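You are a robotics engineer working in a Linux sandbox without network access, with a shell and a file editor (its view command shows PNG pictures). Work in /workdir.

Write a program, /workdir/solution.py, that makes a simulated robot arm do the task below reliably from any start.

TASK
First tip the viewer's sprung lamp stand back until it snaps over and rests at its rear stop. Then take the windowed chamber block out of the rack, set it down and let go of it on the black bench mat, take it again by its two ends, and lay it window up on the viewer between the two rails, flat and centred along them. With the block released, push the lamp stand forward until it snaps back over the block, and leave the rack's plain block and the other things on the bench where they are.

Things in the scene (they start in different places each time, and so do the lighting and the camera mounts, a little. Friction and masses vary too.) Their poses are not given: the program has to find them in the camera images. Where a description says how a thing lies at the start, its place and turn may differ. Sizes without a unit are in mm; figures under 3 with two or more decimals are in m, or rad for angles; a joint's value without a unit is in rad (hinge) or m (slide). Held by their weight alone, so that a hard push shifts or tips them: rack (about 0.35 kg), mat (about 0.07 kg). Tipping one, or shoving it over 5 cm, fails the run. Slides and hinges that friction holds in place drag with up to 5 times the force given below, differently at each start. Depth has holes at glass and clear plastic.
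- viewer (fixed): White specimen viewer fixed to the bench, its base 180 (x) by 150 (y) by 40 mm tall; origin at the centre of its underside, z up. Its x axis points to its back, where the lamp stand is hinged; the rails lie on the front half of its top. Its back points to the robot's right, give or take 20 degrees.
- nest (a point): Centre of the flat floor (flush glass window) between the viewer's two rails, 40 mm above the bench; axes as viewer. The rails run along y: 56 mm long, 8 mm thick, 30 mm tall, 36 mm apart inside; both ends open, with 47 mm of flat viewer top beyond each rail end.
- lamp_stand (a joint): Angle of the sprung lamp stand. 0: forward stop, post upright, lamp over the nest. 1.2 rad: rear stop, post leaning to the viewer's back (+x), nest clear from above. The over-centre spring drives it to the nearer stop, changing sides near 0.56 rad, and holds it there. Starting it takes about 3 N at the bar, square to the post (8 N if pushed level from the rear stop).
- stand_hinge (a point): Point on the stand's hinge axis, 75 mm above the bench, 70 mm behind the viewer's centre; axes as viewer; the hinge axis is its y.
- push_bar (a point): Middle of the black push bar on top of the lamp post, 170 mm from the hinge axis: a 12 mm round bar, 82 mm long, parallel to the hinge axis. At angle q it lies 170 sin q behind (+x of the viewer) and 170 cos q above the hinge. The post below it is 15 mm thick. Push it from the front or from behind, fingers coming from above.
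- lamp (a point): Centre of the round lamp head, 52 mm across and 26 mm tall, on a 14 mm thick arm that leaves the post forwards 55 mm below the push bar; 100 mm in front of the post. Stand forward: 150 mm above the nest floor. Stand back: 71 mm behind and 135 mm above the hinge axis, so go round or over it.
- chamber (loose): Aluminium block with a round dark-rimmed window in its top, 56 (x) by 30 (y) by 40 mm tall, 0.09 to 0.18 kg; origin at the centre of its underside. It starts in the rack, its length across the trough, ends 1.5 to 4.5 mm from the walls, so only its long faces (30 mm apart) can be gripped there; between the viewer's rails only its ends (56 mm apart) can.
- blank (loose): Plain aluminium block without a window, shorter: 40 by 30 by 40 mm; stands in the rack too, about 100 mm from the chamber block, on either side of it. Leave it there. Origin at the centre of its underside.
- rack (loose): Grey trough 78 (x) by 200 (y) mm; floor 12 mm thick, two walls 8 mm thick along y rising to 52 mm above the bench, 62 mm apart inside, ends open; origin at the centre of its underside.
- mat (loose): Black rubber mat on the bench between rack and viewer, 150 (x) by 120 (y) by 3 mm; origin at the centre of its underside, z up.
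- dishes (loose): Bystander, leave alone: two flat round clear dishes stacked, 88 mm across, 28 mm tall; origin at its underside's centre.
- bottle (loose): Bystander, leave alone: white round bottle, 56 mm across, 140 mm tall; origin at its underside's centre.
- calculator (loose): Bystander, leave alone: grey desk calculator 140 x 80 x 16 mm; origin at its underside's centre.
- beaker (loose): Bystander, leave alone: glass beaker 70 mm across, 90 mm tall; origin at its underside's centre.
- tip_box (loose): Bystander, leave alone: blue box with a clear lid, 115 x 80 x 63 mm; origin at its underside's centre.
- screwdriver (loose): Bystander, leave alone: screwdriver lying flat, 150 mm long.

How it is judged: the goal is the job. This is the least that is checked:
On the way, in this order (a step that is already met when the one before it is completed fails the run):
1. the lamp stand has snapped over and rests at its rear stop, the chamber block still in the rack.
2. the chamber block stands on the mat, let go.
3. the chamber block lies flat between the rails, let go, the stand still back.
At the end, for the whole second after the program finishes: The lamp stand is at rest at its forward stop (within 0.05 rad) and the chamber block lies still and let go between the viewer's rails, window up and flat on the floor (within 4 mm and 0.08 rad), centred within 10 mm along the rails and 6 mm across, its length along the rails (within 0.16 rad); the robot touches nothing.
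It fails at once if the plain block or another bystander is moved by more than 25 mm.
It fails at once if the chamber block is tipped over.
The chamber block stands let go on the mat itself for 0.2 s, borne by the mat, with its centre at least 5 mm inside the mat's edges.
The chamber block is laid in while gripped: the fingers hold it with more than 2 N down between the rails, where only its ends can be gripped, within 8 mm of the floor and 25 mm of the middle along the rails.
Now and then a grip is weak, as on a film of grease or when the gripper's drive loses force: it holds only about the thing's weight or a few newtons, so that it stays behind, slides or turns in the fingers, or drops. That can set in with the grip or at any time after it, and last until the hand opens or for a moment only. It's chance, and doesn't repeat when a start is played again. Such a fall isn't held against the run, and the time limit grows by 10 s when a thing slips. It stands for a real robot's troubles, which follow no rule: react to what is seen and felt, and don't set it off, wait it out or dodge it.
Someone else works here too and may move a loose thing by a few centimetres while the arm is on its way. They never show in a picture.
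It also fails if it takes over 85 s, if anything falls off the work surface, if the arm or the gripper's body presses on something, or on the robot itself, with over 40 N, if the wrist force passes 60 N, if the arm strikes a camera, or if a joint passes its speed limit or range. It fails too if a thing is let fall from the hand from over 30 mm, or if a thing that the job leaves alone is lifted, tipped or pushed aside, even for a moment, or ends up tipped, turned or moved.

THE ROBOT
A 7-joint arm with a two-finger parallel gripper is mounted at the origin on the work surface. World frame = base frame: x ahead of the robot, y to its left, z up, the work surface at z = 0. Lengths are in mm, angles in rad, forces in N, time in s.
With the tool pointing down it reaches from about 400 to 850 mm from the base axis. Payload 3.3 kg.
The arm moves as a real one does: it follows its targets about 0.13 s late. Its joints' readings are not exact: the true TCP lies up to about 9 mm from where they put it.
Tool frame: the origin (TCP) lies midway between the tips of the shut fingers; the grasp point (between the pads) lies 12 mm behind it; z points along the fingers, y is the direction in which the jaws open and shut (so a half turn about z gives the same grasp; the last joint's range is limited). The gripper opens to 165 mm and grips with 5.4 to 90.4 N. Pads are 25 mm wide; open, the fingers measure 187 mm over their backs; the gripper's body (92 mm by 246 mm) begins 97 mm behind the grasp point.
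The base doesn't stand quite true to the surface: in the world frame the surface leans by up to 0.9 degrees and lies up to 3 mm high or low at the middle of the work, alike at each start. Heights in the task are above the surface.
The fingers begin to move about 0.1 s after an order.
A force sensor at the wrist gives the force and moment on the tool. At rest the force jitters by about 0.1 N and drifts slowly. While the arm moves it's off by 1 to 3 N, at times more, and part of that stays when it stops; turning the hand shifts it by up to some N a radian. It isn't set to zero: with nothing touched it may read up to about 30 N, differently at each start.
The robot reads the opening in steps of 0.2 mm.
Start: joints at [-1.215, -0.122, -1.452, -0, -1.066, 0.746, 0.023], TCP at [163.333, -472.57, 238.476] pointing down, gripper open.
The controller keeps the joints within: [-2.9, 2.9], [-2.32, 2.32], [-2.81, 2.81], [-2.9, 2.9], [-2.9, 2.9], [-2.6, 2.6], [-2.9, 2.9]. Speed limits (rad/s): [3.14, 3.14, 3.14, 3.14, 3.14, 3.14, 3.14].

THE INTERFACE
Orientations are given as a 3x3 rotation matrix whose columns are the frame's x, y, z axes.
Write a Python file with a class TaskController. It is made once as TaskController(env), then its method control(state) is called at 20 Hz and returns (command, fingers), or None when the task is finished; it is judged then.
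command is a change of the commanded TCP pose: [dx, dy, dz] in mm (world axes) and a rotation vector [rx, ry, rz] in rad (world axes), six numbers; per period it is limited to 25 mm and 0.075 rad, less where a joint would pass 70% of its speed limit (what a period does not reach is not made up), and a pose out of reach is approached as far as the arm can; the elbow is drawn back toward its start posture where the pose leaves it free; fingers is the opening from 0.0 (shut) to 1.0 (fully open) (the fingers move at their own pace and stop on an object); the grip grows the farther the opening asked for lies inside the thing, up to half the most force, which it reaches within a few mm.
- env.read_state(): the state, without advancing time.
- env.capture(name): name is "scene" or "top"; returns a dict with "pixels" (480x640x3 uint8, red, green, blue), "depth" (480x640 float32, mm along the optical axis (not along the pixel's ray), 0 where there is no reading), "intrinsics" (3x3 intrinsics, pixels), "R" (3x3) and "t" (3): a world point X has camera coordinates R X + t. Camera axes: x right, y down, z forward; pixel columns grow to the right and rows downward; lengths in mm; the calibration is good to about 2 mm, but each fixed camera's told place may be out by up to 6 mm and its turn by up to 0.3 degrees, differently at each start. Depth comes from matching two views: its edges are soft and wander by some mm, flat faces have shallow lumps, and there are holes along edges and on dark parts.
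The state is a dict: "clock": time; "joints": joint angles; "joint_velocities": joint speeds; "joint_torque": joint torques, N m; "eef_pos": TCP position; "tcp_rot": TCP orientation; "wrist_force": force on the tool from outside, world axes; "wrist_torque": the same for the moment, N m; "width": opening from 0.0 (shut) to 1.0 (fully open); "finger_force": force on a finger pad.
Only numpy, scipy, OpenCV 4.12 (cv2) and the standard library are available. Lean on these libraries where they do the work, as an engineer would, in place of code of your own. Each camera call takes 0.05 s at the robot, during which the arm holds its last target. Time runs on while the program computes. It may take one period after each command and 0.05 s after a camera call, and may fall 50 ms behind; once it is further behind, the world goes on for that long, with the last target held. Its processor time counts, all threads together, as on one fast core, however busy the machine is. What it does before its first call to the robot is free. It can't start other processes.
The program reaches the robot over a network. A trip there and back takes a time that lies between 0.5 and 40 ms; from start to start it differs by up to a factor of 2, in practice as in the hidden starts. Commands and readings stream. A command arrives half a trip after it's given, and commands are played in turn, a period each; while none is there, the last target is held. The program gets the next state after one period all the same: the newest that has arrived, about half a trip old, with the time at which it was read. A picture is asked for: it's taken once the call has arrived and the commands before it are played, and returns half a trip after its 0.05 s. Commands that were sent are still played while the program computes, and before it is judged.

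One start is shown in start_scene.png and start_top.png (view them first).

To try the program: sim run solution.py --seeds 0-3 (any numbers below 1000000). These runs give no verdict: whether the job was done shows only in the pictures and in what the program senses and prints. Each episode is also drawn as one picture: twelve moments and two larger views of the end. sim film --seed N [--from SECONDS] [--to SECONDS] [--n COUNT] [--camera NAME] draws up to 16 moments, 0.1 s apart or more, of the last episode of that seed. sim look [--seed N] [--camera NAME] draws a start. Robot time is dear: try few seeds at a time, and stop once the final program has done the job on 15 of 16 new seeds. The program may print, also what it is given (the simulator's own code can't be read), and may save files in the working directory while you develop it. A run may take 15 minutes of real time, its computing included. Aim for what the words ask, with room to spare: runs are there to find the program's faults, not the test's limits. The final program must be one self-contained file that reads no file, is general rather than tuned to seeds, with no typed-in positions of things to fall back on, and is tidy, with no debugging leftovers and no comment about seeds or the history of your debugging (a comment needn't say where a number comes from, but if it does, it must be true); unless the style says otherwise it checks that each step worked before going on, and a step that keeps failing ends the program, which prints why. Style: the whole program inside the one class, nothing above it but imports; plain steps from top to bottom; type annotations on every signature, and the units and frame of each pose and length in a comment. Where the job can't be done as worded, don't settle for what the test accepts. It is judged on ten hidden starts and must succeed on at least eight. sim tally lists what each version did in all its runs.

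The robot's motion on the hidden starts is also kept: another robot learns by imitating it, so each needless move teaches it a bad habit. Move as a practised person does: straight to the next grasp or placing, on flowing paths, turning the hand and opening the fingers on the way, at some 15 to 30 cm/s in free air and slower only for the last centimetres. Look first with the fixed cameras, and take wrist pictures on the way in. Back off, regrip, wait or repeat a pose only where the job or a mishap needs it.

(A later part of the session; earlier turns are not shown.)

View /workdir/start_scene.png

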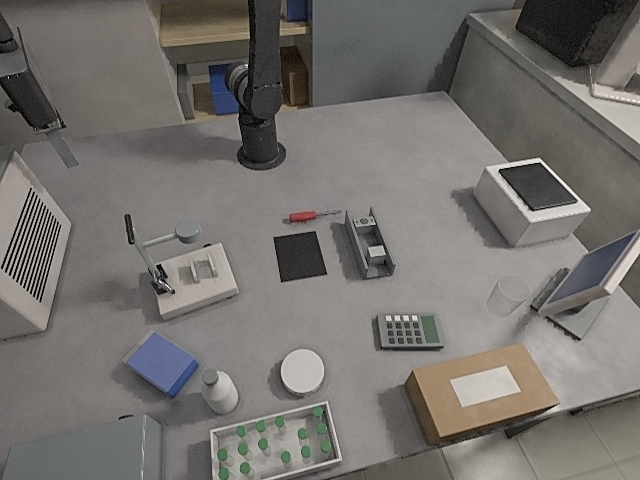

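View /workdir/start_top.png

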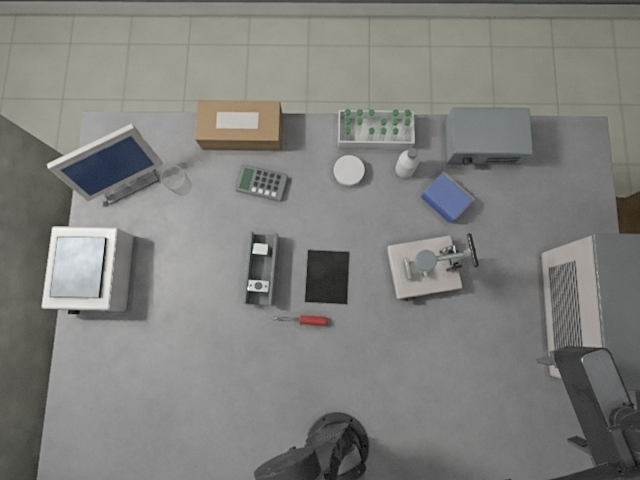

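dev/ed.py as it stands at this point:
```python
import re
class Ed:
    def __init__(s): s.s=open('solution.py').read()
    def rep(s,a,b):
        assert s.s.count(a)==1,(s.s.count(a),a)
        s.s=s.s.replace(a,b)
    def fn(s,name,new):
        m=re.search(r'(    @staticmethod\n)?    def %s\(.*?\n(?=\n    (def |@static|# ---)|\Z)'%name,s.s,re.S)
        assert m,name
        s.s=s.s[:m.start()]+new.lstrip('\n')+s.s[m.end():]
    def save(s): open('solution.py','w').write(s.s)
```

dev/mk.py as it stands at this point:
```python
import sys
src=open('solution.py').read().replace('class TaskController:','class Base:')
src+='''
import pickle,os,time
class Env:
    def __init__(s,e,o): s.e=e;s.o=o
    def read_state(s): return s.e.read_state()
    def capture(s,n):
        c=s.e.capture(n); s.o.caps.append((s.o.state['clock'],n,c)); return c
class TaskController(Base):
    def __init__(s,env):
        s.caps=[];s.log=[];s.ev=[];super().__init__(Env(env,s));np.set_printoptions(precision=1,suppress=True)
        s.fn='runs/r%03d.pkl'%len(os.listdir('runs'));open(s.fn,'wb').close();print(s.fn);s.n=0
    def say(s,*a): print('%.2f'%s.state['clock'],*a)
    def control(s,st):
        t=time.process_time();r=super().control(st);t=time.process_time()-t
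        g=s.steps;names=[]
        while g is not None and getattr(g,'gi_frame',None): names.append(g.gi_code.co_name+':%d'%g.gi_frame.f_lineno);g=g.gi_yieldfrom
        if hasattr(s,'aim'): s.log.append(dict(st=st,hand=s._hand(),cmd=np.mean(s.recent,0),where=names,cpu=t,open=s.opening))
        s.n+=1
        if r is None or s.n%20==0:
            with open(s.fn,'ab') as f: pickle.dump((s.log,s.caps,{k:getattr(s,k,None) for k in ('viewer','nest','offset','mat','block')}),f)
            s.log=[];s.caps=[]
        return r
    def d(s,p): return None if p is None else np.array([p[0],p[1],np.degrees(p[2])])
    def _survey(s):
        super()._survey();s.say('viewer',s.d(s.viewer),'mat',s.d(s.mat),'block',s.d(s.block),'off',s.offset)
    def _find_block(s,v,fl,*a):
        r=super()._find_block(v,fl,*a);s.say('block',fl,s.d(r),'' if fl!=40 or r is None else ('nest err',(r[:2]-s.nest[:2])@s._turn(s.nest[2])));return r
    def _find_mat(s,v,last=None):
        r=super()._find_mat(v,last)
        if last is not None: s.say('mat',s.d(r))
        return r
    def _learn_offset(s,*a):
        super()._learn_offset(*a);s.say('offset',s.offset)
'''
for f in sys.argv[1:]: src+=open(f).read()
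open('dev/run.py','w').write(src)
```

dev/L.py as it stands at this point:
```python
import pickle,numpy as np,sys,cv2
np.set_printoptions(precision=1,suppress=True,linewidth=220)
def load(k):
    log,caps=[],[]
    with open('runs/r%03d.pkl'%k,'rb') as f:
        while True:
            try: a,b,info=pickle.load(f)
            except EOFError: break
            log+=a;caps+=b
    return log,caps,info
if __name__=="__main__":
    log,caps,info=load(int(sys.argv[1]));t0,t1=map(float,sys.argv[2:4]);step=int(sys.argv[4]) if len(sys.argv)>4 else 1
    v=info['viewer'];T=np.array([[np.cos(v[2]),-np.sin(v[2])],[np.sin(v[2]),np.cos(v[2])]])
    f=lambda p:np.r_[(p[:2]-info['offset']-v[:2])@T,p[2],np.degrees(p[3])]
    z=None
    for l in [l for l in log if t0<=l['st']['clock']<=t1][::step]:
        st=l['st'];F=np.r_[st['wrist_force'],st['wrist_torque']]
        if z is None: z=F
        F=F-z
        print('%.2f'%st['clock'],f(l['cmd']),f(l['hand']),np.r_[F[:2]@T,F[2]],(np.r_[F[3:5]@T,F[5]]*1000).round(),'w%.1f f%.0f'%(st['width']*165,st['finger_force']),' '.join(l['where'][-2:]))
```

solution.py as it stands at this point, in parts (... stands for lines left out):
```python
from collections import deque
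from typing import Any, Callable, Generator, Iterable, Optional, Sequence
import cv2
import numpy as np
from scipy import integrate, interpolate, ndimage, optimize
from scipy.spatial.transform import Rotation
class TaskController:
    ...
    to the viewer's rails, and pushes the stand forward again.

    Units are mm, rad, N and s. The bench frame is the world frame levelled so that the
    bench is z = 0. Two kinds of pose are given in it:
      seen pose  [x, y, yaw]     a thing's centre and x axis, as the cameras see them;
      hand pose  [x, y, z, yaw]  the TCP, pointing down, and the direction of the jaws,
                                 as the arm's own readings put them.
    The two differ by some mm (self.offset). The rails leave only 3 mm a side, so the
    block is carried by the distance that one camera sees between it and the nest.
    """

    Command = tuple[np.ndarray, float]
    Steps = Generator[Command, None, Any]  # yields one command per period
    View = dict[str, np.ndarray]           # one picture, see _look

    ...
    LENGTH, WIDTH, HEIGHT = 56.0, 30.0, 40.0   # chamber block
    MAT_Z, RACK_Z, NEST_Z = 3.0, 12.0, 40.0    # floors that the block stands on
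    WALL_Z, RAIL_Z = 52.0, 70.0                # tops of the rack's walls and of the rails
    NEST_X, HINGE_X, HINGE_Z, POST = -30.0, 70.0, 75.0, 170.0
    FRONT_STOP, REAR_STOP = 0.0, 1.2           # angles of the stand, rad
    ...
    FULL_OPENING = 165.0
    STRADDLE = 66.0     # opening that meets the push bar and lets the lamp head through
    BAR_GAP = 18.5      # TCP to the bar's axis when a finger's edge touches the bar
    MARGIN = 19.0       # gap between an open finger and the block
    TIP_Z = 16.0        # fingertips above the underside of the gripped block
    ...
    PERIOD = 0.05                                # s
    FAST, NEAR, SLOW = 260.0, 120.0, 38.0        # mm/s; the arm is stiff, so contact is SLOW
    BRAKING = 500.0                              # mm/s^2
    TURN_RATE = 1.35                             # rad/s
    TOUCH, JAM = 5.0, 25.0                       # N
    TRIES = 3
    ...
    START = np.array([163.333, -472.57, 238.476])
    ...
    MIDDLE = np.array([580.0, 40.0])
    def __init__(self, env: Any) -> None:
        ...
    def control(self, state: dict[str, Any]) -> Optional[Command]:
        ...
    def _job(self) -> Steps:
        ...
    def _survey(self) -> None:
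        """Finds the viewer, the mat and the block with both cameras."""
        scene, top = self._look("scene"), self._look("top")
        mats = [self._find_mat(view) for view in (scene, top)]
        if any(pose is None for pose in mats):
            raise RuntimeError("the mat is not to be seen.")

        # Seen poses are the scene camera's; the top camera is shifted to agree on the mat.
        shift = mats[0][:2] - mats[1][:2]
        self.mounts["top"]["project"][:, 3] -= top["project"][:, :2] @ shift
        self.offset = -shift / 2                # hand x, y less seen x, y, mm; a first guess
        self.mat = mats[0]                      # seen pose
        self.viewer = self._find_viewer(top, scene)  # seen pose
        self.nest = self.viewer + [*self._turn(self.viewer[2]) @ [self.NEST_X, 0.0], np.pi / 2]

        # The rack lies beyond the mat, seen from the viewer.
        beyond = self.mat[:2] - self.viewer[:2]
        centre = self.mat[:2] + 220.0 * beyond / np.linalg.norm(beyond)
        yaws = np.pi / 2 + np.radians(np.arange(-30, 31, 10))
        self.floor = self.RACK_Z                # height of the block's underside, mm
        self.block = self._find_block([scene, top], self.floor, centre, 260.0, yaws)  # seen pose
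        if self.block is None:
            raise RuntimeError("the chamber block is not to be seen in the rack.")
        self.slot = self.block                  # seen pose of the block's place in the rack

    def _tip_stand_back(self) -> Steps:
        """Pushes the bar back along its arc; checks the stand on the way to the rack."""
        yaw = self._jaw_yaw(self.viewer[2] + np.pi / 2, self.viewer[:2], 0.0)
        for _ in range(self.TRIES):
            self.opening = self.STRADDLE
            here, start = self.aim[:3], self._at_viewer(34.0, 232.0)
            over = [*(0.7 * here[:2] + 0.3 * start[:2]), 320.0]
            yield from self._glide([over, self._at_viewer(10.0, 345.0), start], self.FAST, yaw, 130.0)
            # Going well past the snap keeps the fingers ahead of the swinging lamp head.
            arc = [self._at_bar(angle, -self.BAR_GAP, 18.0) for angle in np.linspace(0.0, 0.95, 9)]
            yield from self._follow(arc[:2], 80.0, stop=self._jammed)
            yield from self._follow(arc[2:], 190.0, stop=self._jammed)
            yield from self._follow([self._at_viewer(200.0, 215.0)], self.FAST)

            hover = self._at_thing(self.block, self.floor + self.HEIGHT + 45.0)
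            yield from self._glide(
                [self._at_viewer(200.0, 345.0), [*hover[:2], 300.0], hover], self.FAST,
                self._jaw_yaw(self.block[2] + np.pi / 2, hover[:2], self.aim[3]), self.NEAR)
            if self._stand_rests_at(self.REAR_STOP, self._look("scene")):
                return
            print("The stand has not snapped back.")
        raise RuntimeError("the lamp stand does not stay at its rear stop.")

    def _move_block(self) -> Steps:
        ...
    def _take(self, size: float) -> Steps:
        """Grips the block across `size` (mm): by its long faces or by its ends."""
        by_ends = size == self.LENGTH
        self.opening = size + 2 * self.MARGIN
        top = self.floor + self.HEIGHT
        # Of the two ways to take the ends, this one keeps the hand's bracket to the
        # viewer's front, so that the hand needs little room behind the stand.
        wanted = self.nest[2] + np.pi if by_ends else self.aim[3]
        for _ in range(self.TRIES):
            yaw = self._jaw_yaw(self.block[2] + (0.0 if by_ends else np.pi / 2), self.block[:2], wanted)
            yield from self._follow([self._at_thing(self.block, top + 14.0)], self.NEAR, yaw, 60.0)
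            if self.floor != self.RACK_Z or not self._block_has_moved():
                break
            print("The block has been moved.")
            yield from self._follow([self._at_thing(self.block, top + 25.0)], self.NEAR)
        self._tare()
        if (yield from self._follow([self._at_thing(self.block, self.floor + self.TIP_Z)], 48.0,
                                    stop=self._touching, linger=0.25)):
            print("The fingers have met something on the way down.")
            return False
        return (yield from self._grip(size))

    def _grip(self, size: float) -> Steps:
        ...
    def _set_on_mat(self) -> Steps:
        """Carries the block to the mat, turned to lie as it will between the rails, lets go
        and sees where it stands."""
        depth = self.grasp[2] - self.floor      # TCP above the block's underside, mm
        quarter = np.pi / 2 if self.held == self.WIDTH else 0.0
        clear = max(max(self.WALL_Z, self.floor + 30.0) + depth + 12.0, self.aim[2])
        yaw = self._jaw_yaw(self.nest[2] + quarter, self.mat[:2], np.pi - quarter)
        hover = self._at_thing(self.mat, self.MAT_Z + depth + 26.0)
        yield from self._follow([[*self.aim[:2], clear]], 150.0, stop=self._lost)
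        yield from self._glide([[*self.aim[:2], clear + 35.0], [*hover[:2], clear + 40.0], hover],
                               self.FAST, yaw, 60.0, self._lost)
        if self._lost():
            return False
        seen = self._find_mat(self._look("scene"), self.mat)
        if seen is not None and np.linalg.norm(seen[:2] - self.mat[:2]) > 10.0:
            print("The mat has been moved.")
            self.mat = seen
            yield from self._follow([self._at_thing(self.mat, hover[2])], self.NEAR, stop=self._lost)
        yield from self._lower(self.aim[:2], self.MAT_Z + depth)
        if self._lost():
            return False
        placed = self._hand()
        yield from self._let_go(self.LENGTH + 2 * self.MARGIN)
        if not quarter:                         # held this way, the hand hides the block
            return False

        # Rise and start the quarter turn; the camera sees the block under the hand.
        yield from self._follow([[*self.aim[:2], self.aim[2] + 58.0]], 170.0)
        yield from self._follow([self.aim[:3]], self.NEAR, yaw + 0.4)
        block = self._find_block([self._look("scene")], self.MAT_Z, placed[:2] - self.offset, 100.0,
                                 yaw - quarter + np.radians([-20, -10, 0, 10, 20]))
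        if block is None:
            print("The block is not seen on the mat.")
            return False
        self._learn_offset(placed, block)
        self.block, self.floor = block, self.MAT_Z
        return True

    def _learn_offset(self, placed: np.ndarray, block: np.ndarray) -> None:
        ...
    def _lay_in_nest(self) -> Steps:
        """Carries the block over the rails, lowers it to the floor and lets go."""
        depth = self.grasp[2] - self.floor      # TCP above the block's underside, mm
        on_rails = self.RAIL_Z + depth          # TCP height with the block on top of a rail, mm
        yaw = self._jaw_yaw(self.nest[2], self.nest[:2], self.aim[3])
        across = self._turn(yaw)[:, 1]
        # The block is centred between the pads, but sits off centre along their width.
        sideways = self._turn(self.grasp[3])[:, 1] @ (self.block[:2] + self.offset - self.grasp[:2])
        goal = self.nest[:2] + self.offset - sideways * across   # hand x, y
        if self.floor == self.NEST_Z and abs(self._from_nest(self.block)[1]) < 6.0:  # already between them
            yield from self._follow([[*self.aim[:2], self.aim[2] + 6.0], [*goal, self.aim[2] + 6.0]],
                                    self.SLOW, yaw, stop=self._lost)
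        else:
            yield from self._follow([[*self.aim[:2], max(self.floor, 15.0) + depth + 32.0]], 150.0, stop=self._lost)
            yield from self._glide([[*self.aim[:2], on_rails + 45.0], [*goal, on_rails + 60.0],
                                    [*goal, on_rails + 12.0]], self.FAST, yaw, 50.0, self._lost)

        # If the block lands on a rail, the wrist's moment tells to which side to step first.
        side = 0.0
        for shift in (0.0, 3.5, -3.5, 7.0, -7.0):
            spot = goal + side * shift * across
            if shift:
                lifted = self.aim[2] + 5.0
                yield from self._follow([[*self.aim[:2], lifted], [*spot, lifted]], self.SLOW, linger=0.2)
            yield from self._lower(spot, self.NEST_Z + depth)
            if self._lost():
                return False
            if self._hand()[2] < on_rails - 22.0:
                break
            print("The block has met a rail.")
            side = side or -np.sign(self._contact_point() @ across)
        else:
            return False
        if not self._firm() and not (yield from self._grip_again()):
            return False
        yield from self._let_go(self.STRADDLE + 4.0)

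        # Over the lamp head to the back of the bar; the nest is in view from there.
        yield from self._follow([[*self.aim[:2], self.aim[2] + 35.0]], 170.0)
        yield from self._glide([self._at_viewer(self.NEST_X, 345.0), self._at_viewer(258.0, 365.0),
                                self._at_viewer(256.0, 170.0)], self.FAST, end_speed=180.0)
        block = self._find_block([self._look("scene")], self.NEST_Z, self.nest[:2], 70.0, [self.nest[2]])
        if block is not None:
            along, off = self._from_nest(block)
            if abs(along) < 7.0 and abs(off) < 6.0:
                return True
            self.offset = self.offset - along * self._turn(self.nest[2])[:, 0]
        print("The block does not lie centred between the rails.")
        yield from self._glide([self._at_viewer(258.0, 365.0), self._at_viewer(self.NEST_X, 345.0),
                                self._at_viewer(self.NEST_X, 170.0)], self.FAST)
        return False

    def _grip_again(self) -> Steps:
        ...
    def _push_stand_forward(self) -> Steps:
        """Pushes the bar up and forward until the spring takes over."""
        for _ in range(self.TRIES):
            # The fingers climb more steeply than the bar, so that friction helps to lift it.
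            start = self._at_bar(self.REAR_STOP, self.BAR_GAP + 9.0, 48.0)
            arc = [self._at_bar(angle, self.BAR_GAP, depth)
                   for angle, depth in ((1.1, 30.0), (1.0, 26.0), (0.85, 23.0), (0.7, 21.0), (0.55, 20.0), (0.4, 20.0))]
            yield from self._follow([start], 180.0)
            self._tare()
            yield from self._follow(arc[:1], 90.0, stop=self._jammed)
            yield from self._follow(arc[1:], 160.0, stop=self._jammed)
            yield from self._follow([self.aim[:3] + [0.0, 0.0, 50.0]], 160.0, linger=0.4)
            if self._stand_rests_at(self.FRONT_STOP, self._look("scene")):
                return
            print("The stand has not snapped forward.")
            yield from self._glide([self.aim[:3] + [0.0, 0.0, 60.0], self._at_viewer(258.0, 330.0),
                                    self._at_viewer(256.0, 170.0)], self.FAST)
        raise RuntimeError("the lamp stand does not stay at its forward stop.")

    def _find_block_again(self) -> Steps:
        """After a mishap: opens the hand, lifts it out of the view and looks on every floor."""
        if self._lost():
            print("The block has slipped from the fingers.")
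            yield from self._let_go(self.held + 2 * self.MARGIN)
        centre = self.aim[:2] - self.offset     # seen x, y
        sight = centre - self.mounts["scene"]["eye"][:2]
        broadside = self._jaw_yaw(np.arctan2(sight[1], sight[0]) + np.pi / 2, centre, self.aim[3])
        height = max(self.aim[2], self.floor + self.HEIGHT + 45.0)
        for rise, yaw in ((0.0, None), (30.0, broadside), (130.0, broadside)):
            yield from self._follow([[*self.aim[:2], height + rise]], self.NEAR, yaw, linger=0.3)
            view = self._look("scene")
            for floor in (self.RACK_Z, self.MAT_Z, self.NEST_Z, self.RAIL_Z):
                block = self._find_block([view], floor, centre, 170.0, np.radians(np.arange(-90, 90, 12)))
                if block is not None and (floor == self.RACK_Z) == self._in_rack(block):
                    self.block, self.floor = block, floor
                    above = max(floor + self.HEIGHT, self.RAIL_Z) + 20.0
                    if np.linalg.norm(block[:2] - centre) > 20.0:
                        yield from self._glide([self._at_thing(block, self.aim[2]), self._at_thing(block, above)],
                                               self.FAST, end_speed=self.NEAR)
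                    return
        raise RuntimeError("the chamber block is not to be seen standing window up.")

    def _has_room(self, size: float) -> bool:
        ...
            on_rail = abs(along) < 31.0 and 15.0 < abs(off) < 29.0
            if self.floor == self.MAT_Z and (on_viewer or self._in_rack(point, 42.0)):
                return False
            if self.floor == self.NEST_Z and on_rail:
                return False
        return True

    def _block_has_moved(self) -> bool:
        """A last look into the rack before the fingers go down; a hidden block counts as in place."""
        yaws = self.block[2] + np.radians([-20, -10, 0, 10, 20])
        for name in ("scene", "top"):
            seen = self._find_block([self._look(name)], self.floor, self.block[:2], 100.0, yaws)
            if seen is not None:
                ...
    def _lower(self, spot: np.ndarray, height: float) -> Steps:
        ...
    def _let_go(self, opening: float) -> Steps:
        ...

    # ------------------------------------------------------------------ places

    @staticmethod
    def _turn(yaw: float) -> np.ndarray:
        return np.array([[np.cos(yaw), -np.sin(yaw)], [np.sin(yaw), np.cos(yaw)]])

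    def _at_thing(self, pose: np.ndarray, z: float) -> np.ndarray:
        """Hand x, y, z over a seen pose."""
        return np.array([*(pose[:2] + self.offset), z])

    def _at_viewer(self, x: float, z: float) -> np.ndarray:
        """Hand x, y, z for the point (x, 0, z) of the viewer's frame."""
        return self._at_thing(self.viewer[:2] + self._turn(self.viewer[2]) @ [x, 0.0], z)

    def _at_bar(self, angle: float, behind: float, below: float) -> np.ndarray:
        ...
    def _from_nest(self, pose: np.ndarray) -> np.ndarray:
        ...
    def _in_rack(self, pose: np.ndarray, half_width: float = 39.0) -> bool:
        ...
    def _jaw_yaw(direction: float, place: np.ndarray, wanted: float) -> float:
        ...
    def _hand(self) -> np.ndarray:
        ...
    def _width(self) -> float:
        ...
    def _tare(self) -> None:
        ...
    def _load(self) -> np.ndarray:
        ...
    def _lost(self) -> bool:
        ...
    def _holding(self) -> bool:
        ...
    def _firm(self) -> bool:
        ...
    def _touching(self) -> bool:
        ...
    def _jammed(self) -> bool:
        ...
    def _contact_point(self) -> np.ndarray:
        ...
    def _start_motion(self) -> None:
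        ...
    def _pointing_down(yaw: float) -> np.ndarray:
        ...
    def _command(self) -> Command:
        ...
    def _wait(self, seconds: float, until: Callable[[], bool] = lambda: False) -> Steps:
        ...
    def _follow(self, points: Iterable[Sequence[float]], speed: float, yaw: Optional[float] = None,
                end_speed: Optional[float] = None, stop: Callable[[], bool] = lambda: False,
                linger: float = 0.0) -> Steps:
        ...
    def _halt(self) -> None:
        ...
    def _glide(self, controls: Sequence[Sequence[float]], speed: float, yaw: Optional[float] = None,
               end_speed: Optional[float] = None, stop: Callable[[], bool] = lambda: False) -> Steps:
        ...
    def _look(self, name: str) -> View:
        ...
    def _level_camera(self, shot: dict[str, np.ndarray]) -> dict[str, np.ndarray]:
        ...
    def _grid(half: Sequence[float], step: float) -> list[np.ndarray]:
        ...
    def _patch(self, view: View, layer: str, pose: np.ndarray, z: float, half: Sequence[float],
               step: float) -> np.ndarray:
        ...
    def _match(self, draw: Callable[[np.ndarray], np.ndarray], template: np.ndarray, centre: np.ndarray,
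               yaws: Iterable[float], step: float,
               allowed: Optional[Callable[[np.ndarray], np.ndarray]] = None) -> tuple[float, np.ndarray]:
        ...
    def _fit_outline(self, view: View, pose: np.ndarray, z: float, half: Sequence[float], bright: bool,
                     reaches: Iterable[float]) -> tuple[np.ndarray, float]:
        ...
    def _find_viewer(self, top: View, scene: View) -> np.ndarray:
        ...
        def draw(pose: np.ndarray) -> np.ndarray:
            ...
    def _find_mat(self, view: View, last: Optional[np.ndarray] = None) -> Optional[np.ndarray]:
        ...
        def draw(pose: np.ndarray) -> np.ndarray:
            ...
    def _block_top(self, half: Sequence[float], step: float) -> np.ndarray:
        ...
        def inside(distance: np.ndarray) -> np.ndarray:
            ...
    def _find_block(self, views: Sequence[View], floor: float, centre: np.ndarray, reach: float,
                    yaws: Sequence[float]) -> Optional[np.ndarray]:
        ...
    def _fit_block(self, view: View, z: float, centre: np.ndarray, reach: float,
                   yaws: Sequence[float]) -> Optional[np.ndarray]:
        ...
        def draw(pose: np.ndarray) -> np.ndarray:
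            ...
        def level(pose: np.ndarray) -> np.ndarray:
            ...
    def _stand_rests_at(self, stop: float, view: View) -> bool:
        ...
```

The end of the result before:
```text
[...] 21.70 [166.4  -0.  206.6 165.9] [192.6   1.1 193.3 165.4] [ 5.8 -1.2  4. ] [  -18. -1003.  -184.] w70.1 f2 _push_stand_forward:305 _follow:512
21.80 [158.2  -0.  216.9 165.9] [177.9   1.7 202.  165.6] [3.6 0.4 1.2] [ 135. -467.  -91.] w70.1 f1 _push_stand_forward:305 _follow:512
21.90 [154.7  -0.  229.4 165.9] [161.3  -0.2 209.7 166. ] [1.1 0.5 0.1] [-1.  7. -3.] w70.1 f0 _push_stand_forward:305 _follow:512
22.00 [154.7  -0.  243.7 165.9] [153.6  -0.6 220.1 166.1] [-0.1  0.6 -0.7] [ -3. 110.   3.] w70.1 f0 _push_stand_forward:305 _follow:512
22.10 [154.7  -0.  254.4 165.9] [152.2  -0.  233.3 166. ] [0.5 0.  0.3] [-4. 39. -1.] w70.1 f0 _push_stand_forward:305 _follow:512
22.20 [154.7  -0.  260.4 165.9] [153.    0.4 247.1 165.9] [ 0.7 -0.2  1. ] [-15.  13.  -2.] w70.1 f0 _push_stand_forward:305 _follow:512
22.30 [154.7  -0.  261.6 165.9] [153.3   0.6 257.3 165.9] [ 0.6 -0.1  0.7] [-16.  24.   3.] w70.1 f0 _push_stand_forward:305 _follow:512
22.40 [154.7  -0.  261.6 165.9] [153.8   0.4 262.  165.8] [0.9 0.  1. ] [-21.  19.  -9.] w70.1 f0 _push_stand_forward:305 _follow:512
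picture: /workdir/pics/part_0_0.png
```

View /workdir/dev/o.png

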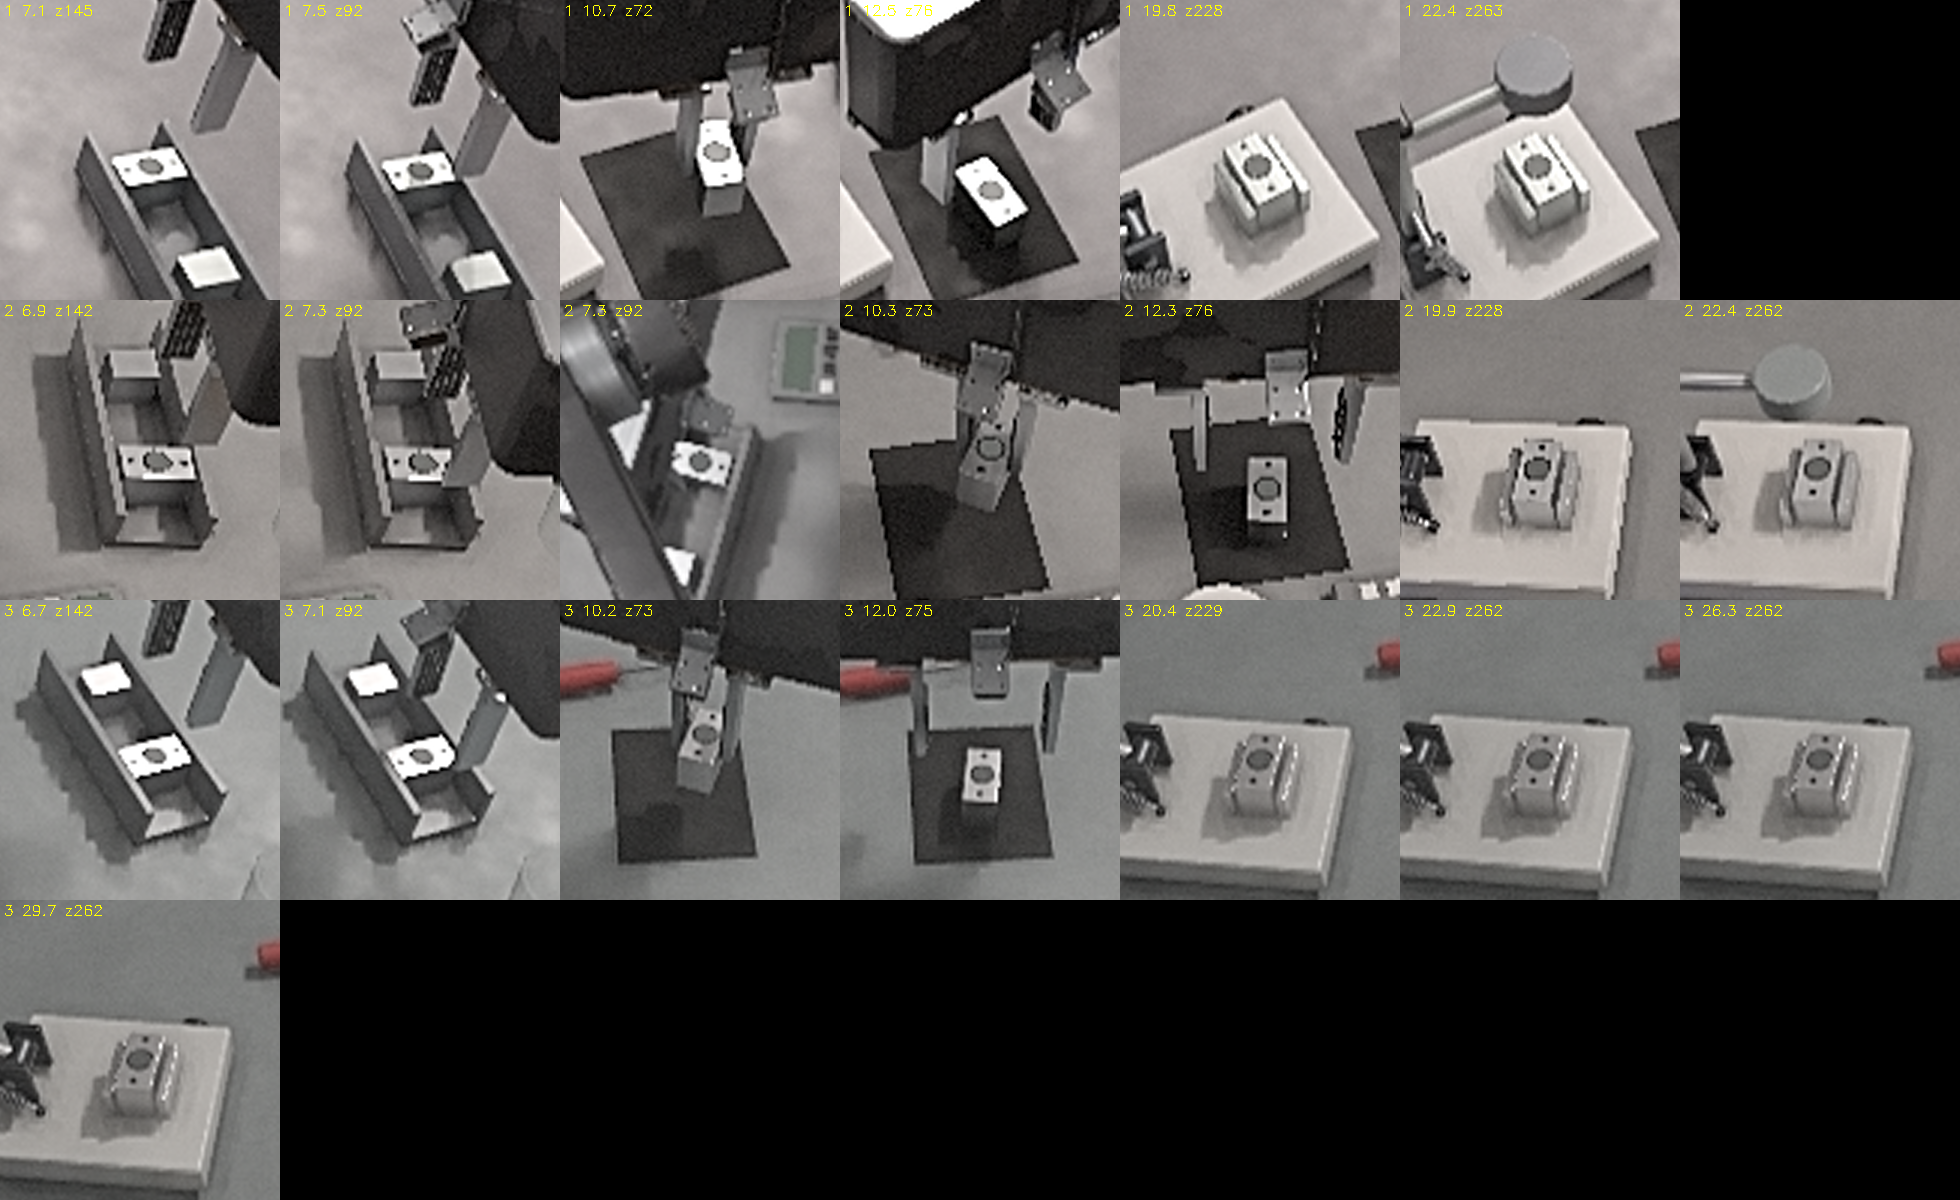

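```bash
cd /workdir; python3 - <<'E'
import sys;sys.path.insert(0,'dev')
from ed import Ed
e=Ed()
e.rep("The two differ by some mm (self.offset). The rails leave only 3 mm a side, so the\n    block is carried by the distance that one camera sees between it and the nest.",
"The two differ by some mm, and the rails leave only 3 mm a side. So the difference is\n    learned from where the camera sees the block after the hand has set it on the mat.")
e.rep('''        self.offset = -shift / 2                # hand x, y less seen x, y, mm; a first guess
''','''        # Hand x, y less seen x, y, mm: the camera's part along x and y, and the arm's part,
        # which turns with the base joint, outward and sideways.
        self.error = np.array([*-shift / 2, 0.0, 0.0])
        self.doubt = np.diag([2.8, 2.8, 5.5, 5.5]) ** 2   # its covariance, mm^2
''')
e.rep('''            if self._stand_rests_at(self.REAR_STOP, self._look("scene")):
                return
''','''            view = self._look("scene")
            if self._stand_rests_at(self.REAR_STOP, view):
                self._block_has_moved([view])
                return
''')
e.rep("not self._block_has_moved():","not self._block_has_moved(map(self._look, (\"scene\", \"top\"))):")
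e.fn('_block_has_moved','''
    def _block_has_moved(self, views: Iterable[View]) -> bool:
        """Follows the block in the rack, by the first view that shows it; a hidden block
        counts as in place."""
        yaws = self.block[2] + np.radians([-20, -10, 0, 10, 20])
        for view in views:
            seen = self._find_block([view], self.floor, self.block[:2], 100.0, yaws)
            if seen is not None:
                moved = np.linalg.norm(seen[:2] - self.block[:2]) > 5.0 or abs(seen[2] - self.block[2]) > 0.08
                if moved:
                    print("The block has been moved.")
                    self.block = self.slot = seen
                return moved
        return False
''')
e.rep('''                break
            print("The block has been moved.")
''','''                break
''')
e.rep("placed[:2] - self.offset, 100.0","placed[:2], 100.0")
e.rep("self._learn_offset(placed, block)","self._learn_error(placed, block)")
e.fn('_learn_offset','''
    def _learn_error(self, placed: np.ndarray, block: np.ndarray) -> None:
        """Kalman update of self.error from the hand pose `placed` at which the block was let go
        and its seen pose there. The pads centred it between them; along their width it kept
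        the place that it had at the grasp."""
        before, after = (self._turn(hand[3])[:, 1] for hand in (self.grasp, placed))
        kept = np.outer(after, before)
        misfit = self._to_hand(block) - placed[:2] - kept @ (self._to_hand(self.block) - self.grasp[:2])
        if np.linalg.norm(misfit) < 22.0:       # more means that the block has been moved
            terms = self._error_terms(block) - kept @ self._error_terms(self.block)
            gain = self.doubt @ terms.T @ np.linalg.inv(terms @ self.doubt @ terms.T + 0.5 * np.eye(2))
            self.error = self.error - gain @ misfit
            self.doubt = self.doubt - gain @ terms @ self.doubt
''')
e.rep("(self.block[:2] + self.offset - self.grasp[:2])\n        goal = self.nest[:2] + self.offset -","(self._to_hand(self.block) - self.grasp[:2])\n        goal = self._to_hand(self.nest) -")
e.rep('''        yield from self._let_go(self.STRADDLE + 4.0)
''','''        placed = self._hand()
        yield from self._let_go(self.LENGTH + 16.0)
''')
e.rep('''self.aim[2] + 35.0]], 170.0)
        yield from self._glide([self._at_viewer(self.NEST_X, 345.0), self._at_viewer(258.0, 365.0),
                                self._at_viewer(256.0, 170.0)], self.FAST, end_speed=180.0)''','''self.aim[2] + 35.0]], 170.0)
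        yield from self._glide([self._at_viewer(self.NEST_X, 345.0), self._at_viewer(258.0, 365.0),
                                self._at_viewer(256.0, 170.0)], self.FAST, end_speed=180.0)''')
e.rep('''            along, off = self._from_nest(block)
            if abs(along) < 7.0 and abs(off) < 6.0:
                return True
            self.offset = self.offset - along * self._turn(self.nest[2])[:, 0]
''','''            self._learn_error(placed, block)
            along, off = self._from_nest(block)
            if abs(along) < 7.0 and abs(off) < 6.0:
                return True
''')
e.rep("centre = self.aim[:2] - self.offset     # seen x, y","centre = self.aim[:2]")
e.rep('''    def _at_thing(self, pose: np.ndarray, z: float) -> np.ndarray:
        """Hand x, y, z over a seen pose."""
        return np.array([*(pose[:2] + self.offset), z])
''','''    def _error_terms(self, pose: np.ndarray) -> np.ndarray:
        """How the four parts of self.error add up at a seen place."""
        return np.hstack([np.eye(2), self._turn(np.arctan2(pose[1], pose[0]))])

    def _to_hand(self, pose: np.ndarray) -> np.ndarray:
        """Hand x, y of a seen place."""
        return pose[:2] + self._error_terms(pose) @ self.error

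    def _at_thing(self, pose: np.ndarray, z: float) -> np.ndarray:
        """Hand x, y, z over a seen place."""
        return np.array([*self._to_hand(pose), z])
''')
e.rep('''            start = self._at_bar(self.REAR_STOP, self.BAR_GAP + 9.0, 48.0)
            arc = [self._at_bar(angle, self.BAR_GAP, depth)
                   for angle, depth in ((1.1, 30.0), (1.0, 26.0), (0.85, 23.0), (0.7, 21.0), (0.55, 20.0), (0.4, 20.0))]
            yield from self._follow([start], 180.0)
''','''            start = self._at_bar(self.REAR_STOP, self.BAR_GAP + 8.0, 52.0)
            arc = [self._at_bar(angle, self.BAR_GAP - 3.0, depth)
                   for angle, depth in np.linspace([self.REAR_STOP, 30.0], [0.4, 24.0], 9)]
            self.opening = 36.0
            yield from self._follow([start], 180.0, end_speed=70.0)
''')
e.rep("arc[:1], 90.0","arc[:1], 80.0")
e.save()
s=open('dev/mk.py').read()
s=s.replace("'offset','mat'","'error','mat'").replace("'off',s.offset","'off',s.error").replace("_learn_offset","_learn_error").replace("'offset',s.offset","'error',s.error")
s=s.replace("dict(st=st,","dict(st=st,off=s._to_hand(s.aim)-s.aim[:2],")
open('dev/mk.py','w').write(s)
s=open('dev/L.py').read().replace("info['offset']","l['off']");open('dev/L.py','w').write(s)
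E
python3 dev/mk.py; sim run dev/run.py --seeds 0-0;  sim run dev/run.py --seeds 3-6
```

```text
seed 0: ran (27.93 s, 0.1 s of it while the program computed)
  peaks (forces smoothed over 0.04 s; joint_speed as a share of its limit): {'wrist_N': 18.51, 'joint_speed': 0.42}
  printed:
    runs/r004.pkl
    0.00 block 12.0 [511.8 344.   95. ] 
    0.00 viewer [ 455.5 -157.9 -106.9] mat [453.8  92.9  -8.3] block [511.8 344.   95. ] off [2.8 1.1 0.  0. ]
    6.71 block 12.0 [510.9 343.   95.6] 
    7.06 block 12.0 [510.9 343.1  97. ] 
    The block has slipped from the fingers.
    9.52 block 12.0 None 
    9.52 block 3.0 None 
    9.52 block 40.0 None 
    9.52 block 70.0 None 
    10.52 block 12.0 [517.1 347.6 -83.9] 
    11.52 block 12.0 [517.2 347.7 -83.6] 
    14.62 mat [453.7  93.   -8.4]
    16.43 block 3.0 [465.5  94.1 -17.5] 
    16.43 error [ 1.7  0.5 -6.5 -1. ]
    23.98 block 40.0 [ 464.  -130.   -16.8] ('nest err', array([-0. , -0.9]))
    23.98 error [ 3.1  0.7 -7.7 -0.9]
    Done.
seed 0 drawn, picture: /workdir/pics/film_14_0.png
1 run
seed 3: ran (23.78 s, 0.06 s of it while the program computed)
  peaks (forces smoothed over 0.04 s; joint_speed as a share of its limit): {'wrist_N': 16.33, 'joint_speed': 0.53}; upsets: ['mat was moved 25 mm at 5.3 s']
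  printed:
    runs/r007.pkl
    0.00 block 12.0 [553.4 227.1  80. ] 
    0.00 viewer [ 495.5 -231.1  -87.2] mat [543.1  34.4  -8.4] block [553.4 227.1  80. ] off [-1.2 -2.   0.   0. ]
    6.52 block 12.0 [553.  226.7  79.1] 
    6.87 block 12.0 None 
    6.87 block 12.0 None 
    10.07 mat [530.1  55.8  -8.4]
    The mat has been moved.
    12.12 block 3.0 [541.1  55.1   2.1] 
    12.12 error [-2.7 -1.8 -6.9  1.8]
    19.82 block 40.0 [ 494.2 -200.7    3. ] ('nest err', array([0.2, 0.5]))
    19.82 error [-3.2 -1.9 -6.5  1.8]
    Done.
seed 4: ran (23.52 s, 0.05 s of it while the program computed)
  peaks (forces smoothed over 0.04 s; joint_speed as a share of its limit): {'wrist_N': 19.69, 'joint_speed': 0.54}
  printed:
    runs/r006.pkl
    0.00 block 12.0 [455.1 382.2  80.3] 
    0.00 viewer [ 531.1  -65.8 -104.7] mat [533.3 159.5   3.6] block [455.1 382.2  80.3] off [ 0.1 -0.8  0.   0. ]
    6.86 block 12.0 [453.5 381.9  79.8] 
    7.21 block 12.0 None 
    7.21 block 12.0 None 
    10.27 mat [533.2 159.5   3.5]
    12.07 block 3.0 [541.4 159.7 -15.6] 
    12.07 error [-0.6 -1.2 -3.8 -0.2]
    19.57 block 40.0 [536.7 -37.1 -14.5] ('nest err', array([-1.8, -0.9]))
    19.57 error [ 1.9 -2.9 -4.8  1.6]
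    Done.
seed 5: ran (23.47 s, 0.06 s of it while the program computed)
  peaks (forces smoothed over 0.04 s; joint_speed as a share of its limit): {'wrist_N': 21.95, 'joint_speed': 0.53}
  printed:
    runs/r008.pkl
    0.00 block 12.0 [440.3 421.2  76. ] 
    0.00 viewer [440.1  19.9 -97.4] mat [420.7 234.8   1.1] block [440.3 421.2  76. ] off [-1.6  1.7  0.   0. ]
    6.87 block 12.0 [439.3 421.2  77.3] 
    7.22 block 12.0 [439.6 420.8  78.2] 
    10.27 mat [420.6 234.8   1.1]
    12.07 block 3.0 [431.9 236.1  -7.9] 
    12.07 error [-2.6  1.1 -5.   0.6]
    19.52 block 40.0 [445.6  48.7  -7.5] ('nest err', array([ 1.7, -0.7]))
    19.52 error [-2.5  3.4 -6.6 -0.9]
    Done.
seed 6: ran (23.33 s, 0.06 s of it while the program computed)
  peaks (forces smoothed over 0.04 s; joint_speed as a share of its limit): {'wrist_N': 18.06, 'joint_speed': 0.5}
  printed:
    runs/r005.pkl
    0.00 block 12.0 [501.4 259.5 103.2] 
    0.00 viewer [ 450.3 -240.9  -92.1] mat [516.2  24.7   1.8] block [501.4 259.5 103.2] off [-2.6 -1.5  0.   0. ]
    6.52 block 12.0 [500.8 259.9 102.7] 
    6.87 block 12.0 [500.8 259.5 102.7] 
    9.88 mat [516.3  24.8   1.7]
    11.72 block 3.0 [524.1  23.7  -2.5] 
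    11.72 error [-3.6 -1.4 -6.   0.7]
    19.38 block 40.0 [ 451.  -212.3   -2.3] ('nest err', array([-0.3, -1.4]))
    19.38 error [-1.6 -0.7 -7.6  0.2]
    Done.
seed 3 drawn, picture: /workdir/pics/film_18_3.png
seed 4 drawn, picture: /workdir/pics/film_18_4.png
seed 5 drawn, picture: /workdir/pics/film_18_5.png
seed 6 drawn, picture: /workdir/pics/film_18_6.png
4 run
```

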